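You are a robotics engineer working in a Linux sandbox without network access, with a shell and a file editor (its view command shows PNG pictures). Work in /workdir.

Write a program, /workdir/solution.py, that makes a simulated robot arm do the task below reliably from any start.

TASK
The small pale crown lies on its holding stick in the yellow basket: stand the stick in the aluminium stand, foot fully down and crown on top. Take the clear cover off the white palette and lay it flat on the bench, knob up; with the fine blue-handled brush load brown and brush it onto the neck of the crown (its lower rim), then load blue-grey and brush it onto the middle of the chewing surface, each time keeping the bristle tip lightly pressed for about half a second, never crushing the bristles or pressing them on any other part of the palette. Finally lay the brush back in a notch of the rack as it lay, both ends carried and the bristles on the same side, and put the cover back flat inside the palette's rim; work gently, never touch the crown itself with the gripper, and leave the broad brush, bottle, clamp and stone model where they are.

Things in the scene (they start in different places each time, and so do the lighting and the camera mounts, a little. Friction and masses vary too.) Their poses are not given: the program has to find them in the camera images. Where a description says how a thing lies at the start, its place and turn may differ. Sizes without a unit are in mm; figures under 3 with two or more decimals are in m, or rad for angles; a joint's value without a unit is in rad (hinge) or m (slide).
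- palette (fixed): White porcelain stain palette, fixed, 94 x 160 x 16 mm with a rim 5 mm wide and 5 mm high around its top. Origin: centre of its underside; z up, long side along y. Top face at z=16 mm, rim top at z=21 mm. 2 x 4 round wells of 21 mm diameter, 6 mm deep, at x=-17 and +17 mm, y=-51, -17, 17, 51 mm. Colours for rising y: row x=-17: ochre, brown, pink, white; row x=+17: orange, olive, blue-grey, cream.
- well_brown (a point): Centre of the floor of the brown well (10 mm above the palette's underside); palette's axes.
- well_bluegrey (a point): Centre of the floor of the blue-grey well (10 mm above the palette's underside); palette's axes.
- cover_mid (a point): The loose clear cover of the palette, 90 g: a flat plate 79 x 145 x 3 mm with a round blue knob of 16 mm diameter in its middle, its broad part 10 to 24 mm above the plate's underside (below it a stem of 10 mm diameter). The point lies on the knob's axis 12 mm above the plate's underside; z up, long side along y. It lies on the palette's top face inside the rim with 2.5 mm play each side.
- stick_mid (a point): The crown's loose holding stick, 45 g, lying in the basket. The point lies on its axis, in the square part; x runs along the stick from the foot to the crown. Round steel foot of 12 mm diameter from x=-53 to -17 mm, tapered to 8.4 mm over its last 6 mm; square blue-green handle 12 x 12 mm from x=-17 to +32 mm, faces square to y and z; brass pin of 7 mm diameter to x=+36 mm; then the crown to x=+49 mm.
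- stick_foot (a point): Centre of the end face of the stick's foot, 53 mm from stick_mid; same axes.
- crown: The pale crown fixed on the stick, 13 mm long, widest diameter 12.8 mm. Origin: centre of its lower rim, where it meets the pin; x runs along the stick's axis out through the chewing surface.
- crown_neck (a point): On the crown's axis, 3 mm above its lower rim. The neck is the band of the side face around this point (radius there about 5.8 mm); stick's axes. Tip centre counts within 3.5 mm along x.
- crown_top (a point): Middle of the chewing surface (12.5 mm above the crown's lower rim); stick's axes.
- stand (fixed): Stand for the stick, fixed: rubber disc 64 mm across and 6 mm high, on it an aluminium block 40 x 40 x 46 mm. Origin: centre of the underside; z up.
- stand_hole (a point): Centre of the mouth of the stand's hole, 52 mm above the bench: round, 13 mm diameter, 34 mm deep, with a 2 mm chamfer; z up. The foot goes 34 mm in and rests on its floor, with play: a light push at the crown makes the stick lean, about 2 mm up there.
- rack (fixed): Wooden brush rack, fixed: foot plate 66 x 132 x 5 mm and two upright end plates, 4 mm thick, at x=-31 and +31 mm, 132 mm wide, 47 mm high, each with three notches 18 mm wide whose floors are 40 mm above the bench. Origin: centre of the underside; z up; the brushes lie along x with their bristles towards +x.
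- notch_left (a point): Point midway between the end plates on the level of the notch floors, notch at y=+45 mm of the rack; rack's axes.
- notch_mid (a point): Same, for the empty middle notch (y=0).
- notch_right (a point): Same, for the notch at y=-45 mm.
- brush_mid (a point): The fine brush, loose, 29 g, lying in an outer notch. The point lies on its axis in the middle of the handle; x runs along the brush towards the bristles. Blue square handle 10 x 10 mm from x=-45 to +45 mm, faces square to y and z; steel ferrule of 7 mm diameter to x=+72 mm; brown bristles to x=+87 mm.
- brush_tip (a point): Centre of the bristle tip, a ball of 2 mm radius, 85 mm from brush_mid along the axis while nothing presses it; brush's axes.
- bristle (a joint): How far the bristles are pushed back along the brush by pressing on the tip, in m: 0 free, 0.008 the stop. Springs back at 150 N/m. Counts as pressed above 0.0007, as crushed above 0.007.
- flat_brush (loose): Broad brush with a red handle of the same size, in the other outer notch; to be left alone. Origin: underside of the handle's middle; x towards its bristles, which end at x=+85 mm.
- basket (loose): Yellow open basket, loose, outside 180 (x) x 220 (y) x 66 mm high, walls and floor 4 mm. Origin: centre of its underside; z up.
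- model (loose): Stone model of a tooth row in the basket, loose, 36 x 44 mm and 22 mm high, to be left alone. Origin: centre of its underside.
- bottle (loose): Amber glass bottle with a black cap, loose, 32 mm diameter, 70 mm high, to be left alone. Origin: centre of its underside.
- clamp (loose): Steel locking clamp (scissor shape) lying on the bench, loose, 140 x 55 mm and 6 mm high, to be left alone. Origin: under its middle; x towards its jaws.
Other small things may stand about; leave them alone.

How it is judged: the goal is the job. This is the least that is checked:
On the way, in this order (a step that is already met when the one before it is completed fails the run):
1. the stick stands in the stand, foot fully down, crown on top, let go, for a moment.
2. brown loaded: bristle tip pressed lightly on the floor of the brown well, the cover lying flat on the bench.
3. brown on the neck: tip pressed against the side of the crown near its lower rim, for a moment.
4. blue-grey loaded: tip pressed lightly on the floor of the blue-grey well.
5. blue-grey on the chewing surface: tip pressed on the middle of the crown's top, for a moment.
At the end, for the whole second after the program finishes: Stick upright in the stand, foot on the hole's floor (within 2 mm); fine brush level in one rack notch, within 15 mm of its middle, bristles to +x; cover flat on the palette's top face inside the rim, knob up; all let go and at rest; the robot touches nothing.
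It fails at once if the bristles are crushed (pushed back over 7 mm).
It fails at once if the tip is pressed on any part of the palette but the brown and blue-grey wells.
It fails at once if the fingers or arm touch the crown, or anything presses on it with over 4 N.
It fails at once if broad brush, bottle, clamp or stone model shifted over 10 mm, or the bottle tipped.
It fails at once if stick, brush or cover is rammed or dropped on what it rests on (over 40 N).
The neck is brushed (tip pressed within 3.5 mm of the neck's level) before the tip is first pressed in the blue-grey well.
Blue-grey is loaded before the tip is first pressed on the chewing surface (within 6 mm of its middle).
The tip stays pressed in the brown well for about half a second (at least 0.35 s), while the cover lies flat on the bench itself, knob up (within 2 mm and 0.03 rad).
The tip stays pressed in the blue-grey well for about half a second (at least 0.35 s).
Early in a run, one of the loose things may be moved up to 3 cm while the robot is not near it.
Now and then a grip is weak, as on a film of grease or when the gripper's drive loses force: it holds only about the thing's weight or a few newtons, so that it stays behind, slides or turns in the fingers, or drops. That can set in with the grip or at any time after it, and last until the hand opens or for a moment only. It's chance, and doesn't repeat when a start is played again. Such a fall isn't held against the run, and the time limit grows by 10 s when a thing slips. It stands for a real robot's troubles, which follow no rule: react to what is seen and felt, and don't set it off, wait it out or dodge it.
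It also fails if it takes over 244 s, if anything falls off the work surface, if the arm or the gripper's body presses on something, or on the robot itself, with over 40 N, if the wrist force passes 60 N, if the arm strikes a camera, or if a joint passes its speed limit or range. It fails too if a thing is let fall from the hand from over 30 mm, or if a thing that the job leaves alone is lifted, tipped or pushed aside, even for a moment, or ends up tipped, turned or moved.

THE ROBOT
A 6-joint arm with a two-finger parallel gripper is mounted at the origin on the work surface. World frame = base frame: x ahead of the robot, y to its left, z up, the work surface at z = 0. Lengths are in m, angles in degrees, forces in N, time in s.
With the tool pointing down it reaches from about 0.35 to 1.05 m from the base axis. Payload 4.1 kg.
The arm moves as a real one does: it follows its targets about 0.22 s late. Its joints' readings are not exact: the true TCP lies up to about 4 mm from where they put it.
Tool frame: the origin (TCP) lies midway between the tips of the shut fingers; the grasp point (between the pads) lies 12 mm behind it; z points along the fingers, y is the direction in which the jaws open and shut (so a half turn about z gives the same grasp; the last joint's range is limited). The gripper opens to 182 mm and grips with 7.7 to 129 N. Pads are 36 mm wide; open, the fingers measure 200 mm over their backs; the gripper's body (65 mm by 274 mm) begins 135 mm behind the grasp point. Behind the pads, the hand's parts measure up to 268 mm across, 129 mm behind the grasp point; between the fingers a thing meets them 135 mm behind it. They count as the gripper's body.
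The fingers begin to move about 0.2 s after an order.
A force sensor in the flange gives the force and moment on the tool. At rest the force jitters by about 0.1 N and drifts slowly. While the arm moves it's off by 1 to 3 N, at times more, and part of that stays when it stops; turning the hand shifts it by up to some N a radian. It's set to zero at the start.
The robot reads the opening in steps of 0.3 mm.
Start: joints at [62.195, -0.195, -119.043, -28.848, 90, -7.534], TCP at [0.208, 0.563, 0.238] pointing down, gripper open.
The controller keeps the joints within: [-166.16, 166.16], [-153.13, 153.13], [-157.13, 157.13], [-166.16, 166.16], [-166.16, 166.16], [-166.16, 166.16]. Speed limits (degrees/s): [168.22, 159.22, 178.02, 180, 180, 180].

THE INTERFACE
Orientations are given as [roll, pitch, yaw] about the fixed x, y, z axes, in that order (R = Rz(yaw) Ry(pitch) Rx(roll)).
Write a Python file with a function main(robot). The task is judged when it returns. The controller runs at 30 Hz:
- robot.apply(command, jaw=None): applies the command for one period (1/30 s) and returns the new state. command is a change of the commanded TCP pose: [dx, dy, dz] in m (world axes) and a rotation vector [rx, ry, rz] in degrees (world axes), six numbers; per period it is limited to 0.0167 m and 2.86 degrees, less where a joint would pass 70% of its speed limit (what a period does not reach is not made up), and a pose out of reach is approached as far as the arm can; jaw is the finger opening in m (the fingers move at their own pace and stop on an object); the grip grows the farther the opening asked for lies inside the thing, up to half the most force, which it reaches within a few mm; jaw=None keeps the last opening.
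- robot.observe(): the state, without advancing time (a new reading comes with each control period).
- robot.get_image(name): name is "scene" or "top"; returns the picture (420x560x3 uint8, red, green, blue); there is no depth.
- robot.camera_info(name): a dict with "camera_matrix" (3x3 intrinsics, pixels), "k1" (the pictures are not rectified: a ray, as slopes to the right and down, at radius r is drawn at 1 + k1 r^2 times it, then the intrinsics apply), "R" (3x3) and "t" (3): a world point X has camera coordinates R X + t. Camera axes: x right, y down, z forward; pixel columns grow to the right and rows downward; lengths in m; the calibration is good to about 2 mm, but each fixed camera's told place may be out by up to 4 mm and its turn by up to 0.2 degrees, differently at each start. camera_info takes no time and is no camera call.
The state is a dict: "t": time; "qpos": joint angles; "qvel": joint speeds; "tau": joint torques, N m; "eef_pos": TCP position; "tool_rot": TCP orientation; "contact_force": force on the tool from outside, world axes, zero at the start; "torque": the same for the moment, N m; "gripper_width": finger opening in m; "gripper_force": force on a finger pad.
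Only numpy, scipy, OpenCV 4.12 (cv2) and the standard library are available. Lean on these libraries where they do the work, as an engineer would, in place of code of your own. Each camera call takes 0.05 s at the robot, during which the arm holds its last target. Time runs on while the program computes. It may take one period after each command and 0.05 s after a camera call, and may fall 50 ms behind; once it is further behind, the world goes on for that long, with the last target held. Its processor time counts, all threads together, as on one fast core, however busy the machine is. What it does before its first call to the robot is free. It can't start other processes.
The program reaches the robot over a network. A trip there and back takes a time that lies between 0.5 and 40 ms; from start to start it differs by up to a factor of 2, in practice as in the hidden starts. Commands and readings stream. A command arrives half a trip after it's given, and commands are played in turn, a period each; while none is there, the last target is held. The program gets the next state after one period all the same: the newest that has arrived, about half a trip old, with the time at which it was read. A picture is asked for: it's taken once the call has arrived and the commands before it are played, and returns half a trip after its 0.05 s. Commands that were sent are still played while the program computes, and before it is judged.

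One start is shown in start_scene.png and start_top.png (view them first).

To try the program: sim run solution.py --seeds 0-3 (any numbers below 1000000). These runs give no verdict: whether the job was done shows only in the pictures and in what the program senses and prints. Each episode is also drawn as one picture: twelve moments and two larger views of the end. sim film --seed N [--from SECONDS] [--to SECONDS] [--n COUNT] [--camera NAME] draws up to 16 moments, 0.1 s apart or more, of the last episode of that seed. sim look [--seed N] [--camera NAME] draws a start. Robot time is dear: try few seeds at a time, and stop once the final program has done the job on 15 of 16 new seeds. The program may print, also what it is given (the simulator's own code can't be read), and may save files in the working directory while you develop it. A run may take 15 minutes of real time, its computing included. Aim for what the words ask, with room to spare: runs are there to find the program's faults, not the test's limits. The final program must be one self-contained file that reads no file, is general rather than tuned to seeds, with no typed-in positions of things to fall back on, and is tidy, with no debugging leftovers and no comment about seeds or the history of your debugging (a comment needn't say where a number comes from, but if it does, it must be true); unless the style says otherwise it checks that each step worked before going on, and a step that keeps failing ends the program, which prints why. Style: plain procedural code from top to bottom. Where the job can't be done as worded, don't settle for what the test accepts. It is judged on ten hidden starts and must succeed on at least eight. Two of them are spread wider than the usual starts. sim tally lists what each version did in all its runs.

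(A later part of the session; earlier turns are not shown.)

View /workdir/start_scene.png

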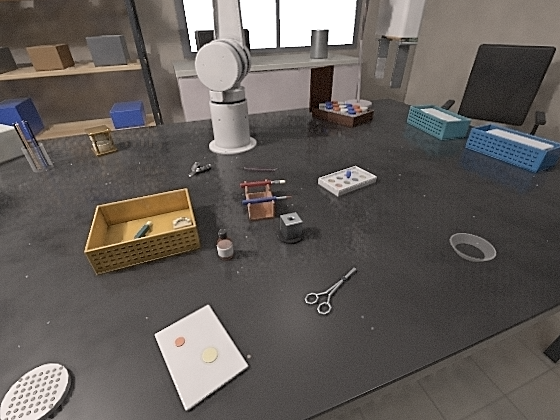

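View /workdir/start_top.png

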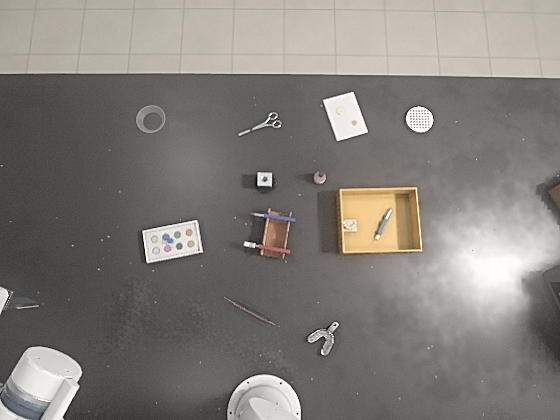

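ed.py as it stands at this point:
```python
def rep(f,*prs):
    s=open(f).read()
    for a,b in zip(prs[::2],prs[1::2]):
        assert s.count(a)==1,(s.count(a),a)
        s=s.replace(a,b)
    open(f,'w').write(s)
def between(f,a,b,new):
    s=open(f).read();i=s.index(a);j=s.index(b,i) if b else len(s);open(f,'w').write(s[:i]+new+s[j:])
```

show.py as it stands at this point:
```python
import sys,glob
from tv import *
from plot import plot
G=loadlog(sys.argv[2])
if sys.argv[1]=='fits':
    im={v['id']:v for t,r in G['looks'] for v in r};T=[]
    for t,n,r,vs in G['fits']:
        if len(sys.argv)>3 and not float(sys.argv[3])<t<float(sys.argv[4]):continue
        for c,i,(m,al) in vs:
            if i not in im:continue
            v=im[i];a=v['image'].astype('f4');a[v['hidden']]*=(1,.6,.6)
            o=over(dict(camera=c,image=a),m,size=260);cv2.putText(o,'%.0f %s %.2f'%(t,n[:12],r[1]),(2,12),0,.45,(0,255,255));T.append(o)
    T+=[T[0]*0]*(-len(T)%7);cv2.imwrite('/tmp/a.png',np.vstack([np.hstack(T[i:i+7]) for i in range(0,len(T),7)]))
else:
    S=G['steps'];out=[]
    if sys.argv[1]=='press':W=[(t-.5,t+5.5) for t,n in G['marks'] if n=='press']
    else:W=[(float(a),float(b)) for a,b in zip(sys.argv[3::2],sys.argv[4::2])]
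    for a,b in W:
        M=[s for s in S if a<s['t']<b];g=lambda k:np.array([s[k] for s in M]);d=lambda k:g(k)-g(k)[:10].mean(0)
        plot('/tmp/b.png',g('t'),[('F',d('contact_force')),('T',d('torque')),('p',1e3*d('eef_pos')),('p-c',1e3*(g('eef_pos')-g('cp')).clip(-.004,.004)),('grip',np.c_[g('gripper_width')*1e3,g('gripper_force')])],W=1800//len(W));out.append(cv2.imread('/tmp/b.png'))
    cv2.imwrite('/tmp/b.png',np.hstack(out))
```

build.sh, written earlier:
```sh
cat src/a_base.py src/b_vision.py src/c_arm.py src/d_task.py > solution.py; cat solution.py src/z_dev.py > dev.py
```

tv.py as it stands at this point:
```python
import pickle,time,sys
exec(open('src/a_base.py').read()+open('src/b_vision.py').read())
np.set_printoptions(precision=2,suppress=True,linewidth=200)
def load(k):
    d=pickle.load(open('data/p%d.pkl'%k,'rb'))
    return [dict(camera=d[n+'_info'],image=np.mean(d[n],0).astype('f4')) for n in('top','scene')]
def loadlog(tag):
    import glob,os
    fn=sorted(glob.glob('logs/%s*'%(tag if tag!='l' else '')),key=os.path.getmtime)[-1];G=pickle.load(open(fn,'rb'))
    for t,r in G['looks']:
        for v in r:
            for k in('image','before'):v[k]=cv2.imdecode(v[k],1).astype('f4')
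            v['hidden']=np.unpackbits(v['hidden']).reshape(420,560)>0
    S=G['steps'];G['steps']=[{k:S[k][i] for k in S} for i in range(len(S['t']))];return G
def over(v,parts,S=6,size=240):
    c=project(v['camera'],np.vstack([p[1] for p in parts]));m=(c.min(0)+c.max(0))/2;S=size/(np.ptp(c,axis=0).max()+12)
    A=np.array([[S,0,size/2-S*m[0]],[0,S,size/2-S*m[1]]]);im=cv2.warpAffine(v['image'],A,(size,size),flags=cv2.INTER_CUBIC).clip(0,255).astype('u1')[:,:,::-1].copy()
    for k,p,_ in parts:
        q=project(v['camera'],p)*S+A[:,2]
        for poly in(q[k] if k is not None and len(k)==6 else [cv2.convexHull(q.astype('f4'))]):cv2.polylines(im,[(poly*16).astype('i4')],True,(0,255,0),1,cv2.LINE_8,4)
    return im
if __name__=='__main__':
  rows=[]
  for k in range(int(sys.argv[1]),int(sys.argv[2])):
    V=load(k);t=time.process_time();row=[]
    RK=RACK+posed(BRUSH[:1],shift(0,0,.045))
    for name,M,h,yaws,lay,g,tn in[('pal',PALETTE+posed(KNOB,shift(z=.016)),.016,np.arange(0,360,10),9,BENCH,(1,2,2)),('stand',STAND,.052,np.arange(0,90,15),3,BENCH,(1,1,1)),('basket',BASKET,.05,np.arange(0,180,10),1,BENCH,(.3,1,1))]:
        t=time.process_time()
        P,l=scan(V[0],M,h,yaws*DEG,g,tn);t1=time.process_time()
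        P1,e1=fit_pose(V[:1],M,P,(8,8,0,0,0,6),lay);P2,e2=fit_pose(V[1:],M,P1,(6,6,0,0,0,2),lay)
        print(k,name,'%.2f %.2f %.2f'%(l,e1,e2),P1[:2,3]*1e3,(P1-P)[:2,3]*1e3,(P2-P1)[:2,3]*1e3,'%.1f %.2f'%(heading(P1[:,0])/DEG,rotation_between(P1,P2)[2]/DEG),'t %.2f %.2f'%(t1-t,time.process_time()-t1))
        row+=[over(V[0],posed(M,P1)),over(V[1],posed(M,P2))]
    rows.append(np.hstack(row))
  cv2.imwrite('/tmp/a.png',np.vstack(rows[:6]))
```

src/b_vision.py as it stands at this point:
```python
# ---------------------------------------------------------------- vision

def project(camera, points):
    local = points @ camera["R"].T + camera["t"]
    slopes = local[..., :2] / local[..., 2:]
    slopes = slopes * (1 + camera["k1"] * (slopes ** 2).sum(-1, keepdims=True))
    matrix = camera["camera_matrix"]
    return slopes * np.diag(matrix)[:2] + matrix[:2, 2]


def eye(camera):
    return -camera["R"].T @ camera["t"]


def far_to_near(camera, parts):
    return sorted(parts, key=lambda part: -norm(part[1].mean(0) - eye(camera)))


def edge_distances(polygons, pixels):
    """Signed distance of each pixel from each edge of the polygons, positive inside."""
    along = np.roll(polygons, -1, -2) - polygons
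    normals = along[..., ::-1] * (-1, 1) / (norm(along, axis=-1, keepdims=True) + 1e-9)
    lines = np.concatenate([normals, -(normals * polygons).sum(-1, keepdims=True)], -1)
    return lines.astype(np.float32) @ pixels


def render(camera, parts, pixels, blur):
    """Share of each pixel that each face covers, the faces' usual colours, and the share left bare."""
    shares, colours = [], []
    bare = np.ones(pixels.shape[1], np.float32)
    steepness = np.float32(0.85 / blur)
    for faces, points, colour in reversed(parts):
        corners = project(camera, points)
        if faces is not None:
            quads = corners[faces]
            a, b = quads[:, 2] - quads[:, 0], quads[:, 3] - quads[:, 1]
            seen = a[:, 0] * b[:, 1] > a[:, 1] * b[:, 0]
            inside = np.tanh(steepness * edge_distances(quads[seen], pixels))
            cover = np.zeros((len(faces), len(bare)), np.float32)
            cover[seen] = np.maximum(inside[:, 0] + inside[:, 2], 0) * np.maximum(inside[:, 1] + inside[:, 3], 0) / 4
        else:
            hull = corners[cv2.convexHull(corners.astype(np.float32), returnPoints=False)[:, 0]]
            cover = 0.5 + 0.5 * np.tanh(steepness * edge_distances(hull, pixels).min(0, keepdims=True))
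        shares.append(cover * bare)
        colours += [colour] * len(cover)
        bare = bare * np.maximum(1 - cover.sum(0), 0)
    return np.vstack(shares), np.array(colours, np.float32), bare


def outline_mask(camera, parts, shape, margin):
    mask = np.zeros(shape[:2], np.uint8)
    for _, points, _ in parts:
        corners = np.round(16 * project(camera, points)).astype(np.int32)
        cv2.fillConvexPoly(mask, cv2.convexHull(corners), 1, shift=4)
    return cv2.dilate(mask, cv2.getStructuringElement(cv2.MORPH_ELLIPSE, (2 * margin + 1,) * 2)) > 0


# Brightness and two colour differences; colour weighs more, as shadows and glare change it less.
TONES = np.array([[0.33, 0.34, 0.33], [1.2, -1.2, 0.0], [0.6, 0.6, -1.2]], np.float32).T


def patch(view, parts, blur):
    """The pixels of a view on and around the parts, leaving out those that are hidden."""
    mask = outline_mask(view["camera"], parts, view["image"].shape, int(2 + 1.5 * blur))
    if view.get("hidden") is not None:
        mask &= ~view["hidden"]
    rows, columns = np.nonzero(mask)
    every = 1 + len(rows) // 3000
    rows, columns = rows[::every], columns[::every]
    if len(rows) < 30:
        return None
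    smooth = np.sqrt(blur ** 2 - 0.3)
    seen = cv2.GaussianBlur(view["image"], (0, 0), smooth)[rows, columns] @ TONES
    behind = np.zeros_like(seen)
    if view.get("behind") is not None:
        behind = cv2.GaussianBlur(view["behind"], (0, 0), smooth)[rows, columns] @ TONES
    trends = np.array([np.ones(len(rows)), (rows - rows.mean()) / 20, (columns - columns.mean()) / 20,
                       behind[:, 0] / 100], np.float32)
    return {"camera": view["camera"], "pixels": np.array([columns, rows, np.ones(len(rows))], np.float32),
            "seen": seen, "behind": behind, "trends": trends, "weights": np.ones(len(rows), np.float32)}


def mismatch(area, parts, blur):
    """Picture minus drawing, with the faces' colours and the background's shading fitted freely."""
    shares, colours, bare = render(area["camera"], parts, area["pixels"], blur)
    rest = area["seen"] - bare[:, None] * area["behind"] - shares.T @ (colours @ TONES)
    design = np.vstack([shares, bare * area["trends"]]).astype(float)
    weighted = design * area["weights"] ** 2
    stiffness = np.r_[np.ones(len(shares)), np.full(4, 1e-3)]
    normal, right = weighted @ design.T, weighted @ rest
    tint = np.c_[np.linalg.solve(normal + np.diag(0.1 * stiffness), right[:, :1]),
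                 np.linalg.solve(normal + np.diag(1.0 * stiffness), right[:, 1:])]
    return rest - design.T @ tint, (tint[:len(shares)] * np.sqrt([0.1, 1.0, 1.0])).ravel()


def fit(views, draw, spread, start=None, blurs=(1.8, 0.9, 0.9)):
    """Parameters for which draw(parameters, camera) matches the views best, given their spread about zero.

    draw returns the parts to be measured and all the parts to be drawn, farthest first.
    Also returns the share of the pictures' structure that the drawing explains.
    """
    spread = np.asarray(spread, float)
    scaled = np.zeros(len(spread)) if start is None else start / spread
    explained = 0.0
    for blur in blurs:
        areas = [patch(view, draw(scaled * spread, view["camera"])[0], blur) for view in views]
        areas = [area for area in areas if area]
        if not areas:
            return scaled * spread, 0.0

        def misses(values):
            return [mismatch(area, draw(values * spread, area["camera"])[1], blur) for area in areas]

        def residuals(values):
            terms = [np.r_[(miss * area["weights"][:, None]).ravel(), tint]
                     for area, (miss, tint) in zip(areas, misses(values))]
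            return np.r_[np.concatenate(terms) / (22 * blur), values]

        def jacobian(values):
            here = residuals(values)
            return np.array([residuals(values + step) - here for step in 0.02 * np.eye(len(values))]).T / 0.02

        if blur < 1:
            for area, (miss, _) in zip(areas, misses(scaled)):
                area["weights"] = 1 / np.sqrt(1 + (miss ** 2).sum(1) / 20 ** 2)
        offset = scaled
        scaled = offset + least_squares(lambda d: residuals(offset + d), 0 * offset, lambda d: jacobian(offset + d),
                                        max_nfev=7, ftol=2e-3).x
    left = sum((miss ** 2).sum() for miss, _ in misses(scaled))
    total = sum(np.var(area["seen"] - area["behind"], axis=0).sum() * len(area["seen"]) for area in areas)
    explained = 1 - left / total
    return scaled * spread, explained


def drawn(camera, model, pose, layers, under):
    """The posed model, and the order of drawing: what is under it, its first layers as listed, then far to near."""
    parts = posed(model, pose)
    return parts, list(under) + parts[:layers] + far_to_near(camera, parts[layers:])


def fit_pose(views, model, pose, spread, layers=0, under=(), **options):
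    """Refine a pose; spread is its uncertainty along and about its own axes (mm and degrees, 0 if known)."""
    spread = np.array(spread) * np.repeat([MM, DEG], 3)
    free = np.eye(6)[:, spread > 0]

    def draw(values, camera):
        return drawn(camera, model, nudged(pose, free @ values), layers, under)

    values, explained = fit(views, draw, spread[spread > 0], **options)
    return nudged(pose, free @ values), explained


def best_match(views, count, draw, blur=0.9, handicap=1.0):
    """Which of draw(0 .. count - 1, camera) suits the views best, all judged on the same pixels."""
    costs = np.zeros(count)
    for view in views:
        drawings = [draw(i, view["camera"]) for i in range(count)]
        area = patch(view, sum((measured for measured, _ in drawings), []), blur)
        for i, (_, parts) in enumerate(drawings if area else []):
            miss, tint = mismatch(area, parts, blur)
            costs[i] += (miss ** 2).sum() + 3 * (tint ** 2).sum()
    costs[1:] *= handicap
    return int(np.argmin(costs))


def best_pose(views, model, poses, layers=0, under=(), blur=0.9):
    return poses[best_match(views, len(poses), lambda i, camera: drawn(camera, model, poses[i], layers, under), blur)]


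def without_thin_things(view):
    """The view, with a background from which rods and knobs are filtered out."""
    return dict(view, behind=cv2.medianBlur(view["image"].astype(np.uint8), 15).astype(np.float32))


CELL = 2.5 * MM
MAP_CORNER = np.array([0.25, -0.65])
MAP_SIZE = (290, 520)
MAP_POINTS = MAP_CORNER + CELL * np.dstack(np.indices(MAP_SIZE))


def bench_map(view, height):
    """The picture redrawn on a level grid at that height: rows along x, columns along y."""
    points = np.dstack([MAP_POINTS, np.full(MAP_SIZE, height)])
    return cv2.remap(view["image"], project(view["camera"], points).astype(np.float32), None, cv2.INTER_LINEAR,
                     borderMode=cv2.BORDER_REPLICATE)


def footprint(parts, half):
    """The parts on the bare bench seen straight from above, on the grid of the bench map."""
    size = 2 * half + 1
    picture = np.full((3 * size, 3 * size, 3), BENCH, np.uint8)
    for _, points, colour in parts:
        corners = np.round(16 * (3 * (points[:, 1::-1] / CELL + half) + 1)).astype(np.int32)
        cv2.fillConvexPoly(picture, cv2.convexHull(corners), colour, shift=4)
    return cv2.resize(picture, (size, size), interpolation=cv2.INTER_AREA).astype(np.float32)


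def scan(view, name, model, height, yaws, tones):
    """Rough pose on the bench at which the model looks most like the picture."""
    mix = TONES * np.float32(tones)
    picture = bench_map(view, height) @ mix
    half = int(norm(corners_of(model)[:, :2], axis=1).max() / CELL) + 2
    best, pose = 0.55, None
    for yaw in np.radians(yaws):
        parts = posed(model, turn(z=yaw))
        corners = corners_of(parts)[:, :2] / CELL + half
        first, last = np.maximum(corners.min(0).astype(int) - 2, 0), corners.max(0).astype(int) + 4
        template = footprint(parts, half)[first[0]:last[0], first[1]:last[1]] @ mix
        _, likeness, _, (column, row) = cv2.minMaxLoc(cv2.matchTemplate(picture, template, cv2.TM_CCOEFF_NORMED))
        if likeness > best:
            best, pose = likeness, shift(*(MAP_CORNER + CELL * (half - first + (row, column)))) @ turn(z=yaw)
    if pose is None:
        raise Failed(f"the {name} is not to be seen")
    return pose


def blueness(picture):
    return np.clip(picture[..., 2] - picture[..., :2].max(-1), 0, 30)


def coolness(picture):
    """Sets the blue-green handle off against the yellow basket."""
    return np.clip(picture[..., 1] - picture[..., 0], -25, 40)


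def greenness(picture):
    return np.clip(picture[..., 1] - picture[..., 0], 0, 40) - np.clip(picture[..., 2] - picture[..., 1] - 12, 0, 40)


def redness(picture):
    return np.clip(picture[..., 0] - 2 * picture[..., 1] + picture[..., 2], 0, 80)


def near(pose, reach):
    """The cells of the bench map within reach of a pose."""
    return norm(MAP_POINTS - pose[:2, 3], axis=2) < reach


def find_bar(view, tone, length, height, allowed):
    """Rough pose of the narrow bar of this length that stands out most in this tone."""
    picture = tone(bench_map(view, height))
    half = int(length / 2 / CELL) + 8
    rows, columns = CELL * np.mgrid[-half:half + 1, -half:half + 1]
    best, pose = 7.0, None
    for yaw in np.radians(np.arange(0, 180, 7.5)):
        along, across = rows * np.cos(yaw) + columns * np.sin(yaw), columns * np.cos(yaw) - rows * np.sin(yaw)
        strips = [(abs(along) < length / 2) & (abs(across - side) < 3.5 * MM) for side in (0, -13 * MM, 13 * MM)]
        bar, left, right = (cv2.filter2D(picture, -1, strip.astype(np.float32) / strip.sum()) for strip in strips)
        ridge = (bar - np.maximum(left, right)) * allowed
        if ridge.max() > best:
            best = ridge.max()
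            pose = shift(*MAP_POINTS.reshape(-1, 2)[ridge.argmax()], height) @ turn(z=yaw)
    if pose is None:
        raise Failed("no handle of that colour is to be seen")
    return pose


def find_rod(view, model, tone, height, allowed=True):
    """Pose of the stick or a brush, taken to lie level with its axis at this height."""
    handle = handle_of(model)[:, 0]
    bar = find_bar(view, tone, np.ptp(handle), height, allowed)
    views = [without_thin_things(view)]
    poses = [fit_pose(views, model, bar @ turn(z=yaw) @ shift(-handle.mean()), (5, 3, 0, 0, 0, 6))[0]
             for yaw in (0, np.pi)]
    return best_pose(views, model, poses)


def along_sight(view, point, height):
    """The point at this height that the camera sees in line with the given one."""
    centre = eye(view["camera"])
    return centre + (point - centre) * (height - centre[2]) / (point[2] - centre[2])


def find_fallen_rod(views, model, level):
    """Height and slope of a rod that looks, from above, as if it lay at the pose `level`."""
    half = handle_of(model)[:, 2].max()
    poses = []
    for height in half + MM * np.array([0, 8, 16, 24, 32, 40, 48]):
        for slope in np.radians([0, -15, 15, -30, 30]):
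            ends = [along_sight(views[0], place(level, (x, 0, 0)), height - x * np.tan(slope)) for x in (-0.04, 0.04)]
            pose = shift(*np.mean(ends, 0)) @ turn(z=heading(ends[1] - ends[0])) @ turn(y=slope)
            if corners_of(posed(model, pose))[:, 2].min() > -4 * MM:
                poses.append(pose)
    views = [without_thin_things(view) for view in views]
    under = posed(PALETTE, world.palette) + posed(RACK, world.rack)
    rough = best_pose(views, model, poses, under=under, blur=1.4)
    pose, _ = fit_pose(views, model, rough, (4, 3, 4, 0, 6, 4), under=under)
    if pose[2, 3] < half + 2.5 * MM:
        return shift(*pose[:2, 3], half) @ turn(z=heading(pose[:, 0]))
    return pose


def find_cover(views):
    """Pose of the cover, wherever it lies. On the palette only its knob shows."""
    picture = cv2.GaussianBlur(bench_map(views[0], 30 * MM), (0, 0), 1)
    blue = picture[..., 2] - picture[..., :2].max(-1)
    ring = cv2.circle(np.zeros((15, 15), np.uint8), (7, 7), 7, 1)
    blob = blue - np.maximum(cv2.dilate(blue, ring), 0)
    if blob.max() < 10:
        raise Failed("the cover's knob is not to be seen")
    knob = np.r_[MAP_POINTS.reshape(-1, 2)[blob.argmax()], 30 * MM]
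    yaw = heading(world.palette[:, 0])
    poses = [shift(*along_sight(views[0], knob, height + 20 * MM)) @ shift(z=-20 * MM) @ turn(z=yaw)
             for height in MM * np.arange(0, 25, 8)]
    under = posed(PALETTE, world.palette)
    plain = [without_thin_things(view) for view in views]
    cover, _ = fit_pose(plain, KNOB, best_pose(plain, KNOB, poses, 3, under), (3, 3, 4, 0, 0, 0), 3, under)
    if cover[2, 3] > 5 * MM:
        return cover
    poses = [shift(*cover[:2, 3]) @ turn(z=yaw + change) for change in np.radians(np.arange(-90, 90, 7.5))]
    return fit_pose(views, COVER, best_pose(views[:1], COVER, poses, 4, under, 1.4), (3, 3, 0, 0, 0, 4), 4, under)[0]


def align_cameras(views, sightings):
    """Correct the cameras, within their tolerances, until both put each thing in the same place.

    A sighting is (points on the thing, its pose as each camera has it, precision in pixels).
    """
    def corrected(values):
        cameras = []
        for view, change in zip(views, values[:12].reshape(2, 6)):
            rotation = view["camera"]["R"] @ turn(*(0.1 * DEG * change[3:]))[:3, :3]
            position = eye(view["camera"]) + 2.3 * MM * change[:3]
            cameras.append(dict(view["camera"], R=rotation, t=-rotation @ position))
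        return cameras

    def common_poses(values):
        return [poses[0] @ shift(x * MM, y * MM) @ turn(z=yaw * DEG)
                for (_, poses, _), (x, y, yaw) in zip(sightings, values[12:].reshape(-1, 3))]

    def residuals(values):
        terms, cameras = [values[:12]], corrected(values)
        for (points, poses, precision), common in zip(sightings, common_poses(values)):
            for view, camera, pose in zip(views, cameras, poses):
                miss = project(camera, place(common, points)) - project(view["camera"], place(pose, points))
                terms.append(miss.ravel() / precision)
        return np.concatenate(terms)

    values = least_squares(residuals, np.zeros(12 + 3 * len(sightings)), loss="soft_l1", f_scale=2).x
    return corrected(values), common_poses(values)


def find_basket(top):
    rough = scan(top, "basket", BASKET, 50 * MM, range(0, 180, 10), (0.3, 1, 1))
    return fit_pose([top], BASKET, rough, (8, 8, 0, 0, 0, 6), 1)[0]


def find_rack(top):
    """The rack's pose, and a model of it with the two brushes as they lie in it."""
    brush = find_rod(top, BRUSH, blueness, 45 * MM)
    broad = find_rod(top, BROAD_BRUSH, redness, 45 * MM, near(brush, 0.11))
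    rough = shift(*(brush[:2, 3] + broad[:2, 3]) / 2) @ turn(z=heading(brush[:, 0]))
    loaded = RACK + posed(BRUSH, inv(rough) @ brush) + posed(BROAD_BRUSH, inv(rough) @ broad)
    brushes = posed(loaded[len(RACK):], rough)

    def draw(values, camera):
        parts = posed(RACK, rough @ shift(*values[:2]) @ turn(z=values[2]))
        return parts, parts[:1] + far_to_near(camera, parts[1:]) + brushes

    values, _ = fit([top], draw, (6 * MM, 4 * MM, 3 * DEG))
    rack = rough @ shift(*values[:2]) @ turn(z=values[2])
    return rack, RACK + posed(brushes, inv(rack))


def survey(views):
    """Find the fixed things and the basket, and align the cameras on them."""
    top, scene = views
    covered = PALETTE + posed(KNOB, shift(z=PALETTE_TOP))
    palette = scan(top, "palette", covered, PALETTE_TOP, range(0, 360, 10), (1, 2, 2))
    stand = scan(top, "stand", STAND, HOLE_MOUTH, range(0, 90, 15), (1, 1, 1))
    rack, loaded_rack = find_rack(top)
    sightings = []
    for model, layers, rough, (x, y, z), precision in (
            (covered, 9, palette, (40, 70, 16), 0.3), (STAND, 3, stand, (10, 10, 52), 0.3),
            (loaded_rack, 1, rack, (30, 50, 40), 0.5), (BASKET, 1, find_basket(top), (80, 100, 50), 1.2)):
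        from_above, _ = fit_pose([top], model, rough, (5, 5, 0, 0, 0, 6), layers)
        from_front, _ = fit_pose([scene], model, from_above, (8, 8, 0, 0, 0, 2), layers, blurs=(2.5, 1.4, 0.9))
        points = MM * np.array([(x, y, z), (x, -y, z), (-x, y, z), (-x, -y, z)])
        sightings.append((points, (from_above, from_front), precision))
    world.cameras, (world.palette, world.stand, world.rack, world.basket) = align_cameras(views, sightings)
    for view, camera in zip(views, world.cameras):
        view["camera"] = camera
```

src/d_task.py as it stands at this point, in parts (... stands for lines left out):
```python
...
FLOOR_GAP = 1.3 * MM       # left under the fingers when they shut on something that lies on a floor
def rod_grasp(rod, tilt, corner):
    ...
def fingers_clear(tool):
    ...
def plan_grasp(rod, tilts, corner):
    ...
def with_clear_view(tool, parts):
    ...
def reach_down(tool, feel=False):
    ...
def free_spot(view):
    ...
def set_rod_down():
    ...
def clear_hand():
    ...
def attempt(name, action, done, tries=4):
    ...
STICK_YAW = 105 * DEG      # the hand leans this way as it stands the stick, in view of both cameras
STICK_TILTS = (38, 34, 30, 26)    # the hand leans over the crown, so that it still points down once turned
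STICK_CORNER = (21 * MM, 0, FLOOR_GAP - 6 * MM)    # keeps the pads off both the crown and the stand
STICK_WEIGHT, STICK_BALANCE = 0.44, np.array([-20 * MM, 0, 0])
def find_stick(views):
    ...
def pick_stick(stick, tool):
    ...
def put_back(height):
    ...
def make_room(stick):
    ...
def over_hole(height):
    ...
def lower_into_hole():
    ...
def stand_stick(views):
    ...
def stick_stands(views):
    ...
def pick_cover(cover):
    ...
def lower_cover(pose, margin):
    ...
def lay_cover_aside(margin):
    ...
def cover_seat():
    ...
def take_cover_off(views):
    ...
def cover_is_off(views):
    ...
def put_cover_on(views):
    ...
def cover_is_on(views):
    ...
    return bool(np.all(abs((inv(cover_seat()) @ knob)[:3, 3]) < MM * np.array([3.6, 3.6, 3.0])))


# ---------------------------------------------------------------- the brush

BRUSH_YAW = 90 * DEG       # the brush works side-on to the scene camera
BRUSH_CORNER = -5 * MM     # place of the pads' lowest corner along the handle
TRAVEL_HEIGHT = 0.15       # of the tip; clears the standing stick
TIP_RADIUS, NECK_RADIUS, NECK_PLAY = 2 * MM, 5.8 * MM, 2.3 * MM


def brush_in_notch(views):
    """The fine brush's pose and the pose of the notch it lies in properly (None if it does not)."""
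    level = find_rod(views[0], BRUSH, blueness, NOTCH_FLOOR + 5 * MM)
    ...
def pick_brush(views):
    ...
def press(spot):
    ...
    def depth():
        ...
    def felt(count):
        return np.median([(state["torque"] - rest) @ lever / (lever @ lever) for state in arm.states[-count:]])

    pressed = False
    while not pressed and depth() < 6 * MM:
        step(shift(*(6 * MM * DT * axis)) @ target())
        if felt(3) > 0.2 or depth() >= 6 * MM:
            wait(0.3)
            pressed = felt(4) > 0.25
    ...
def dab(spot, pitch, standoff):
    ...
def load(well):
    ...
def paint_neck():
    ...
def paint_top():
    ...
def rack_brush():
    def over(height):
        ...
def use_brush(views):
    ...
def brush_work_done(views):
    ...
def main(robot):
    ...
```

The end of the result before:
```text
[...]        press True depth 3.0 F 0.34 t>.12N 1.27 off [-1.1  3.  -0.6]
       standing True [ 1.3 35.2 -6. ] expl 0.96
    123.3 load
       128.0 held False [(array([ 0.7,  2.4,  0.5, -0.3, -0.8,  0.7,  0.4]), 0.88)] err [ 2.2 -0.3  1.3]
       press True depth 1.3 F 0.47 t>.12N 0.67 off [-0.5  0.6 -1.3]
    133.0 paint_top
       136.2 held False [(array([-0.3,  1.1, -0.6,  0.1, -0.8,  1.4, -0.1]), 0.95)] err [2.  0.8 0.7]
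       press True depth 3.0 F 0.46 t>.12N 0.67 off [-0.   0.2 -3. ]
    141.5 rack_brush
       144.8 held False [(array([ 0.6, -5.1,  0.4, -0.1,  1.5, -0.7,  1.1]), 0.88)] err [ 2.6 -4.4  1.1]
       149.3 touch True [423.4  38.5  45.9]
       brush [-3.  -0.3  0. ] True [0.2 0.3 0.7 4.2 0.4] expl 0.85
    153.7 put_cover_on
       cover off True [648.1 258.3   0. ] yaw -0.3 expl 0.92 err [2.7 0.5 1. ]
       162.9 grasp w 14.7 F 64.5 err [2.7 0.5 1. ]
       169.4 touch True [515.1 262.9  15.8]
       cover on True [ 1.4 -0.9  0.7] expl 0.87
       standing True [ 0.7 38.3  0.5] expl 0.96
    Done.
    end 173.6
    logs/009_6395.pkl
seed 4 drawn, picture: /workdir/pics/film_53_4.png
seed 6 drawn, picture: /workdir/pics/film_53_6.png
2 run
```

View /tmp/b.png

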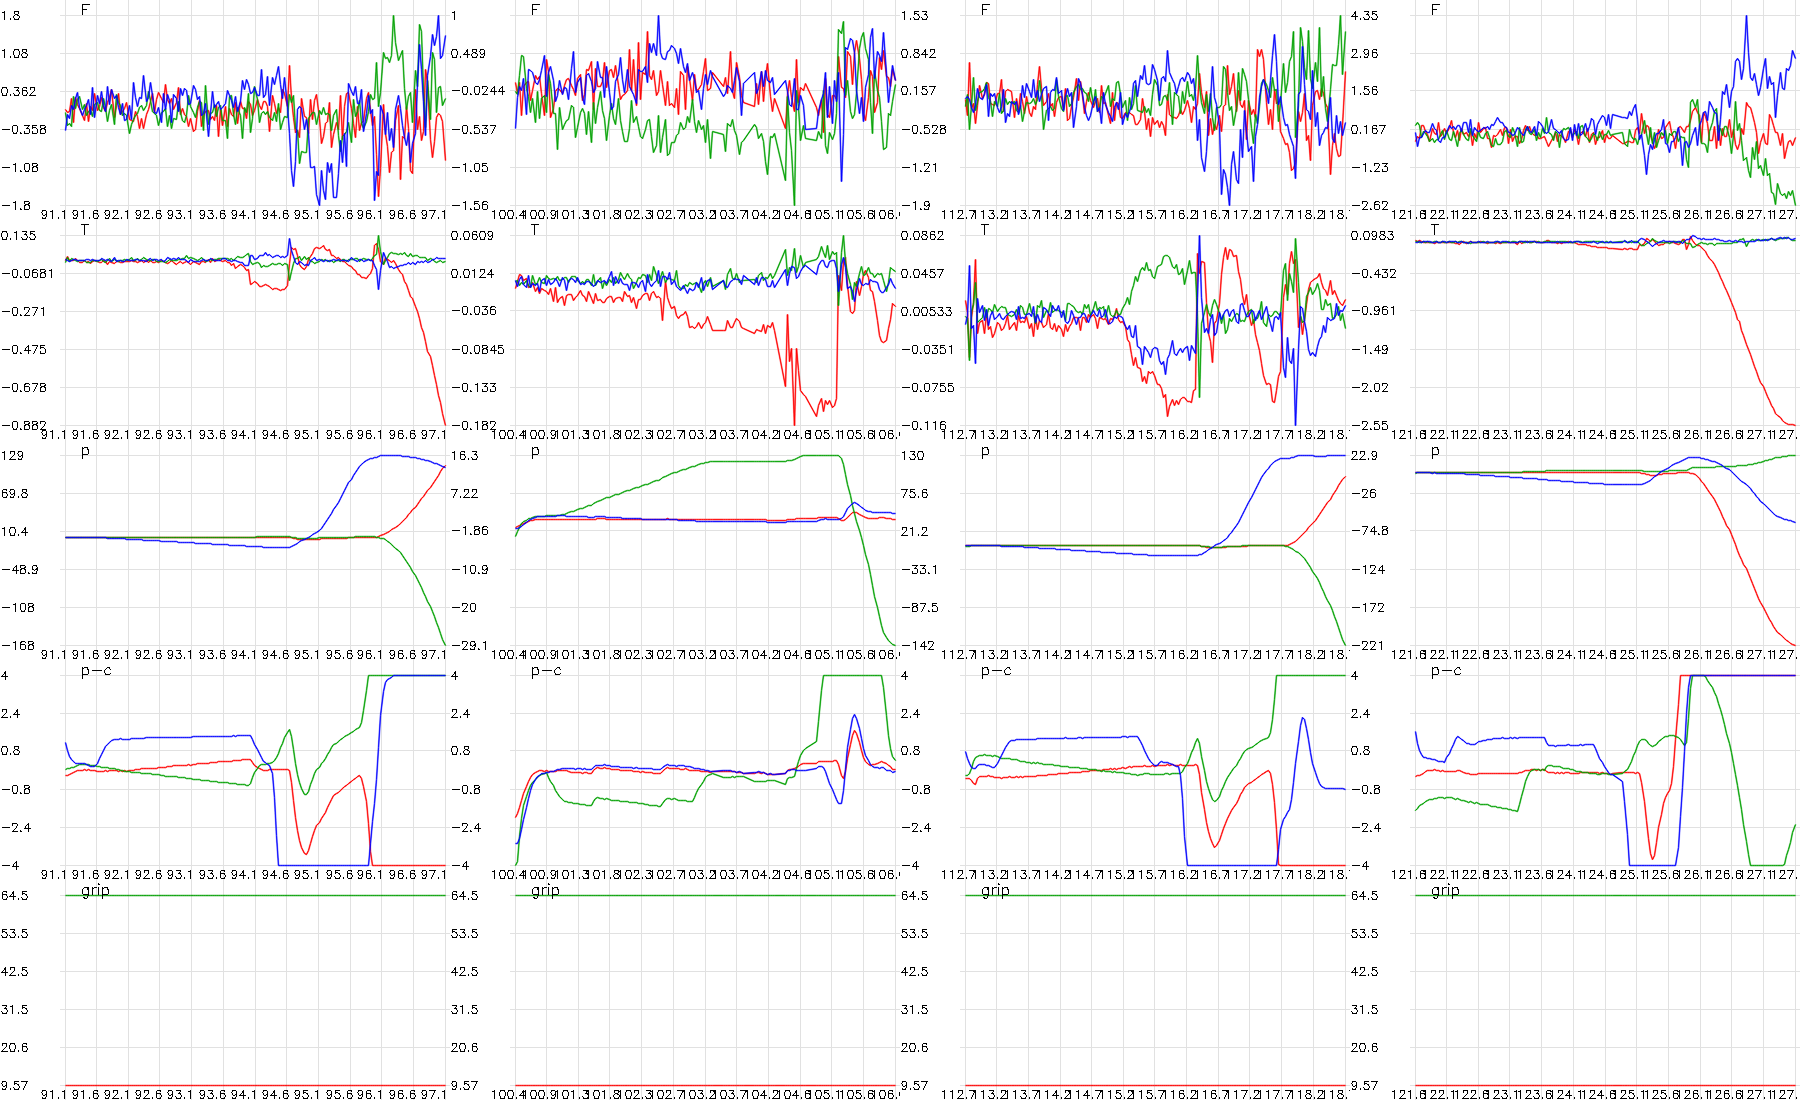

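```bash
cd /workdir; python3 - <<'E'
from ed import *
rep('src/b_vision.py','return np.clip(picture[..., 1] - picture[..., 0], -25, 40)','return 0.6 * np.clip(picture[..., 1] - picture[..., 0], -25, 40)')
rep('src/d_task.py','felt(3) > 0.2 or','felt(3) > LIGHT_PRESS or','felt(4) > 0.25','felt(4) > LIGHT_PRESS','TRAVEL_HEIGHT = 0.15 ','LIGHT_PRESS = 0.25         # N on the bristles at which the brush is stopped\nTRAVEL_HEIGHT = 0.15 ')
E
sh build.sh; python3 show.py w 009 17 30 71 77 83 102; cp /tmp/b.png /tmp/c.png;  python3 show.py w 009 0 174
```

View /tmp/c.png

View /tmp/b.png

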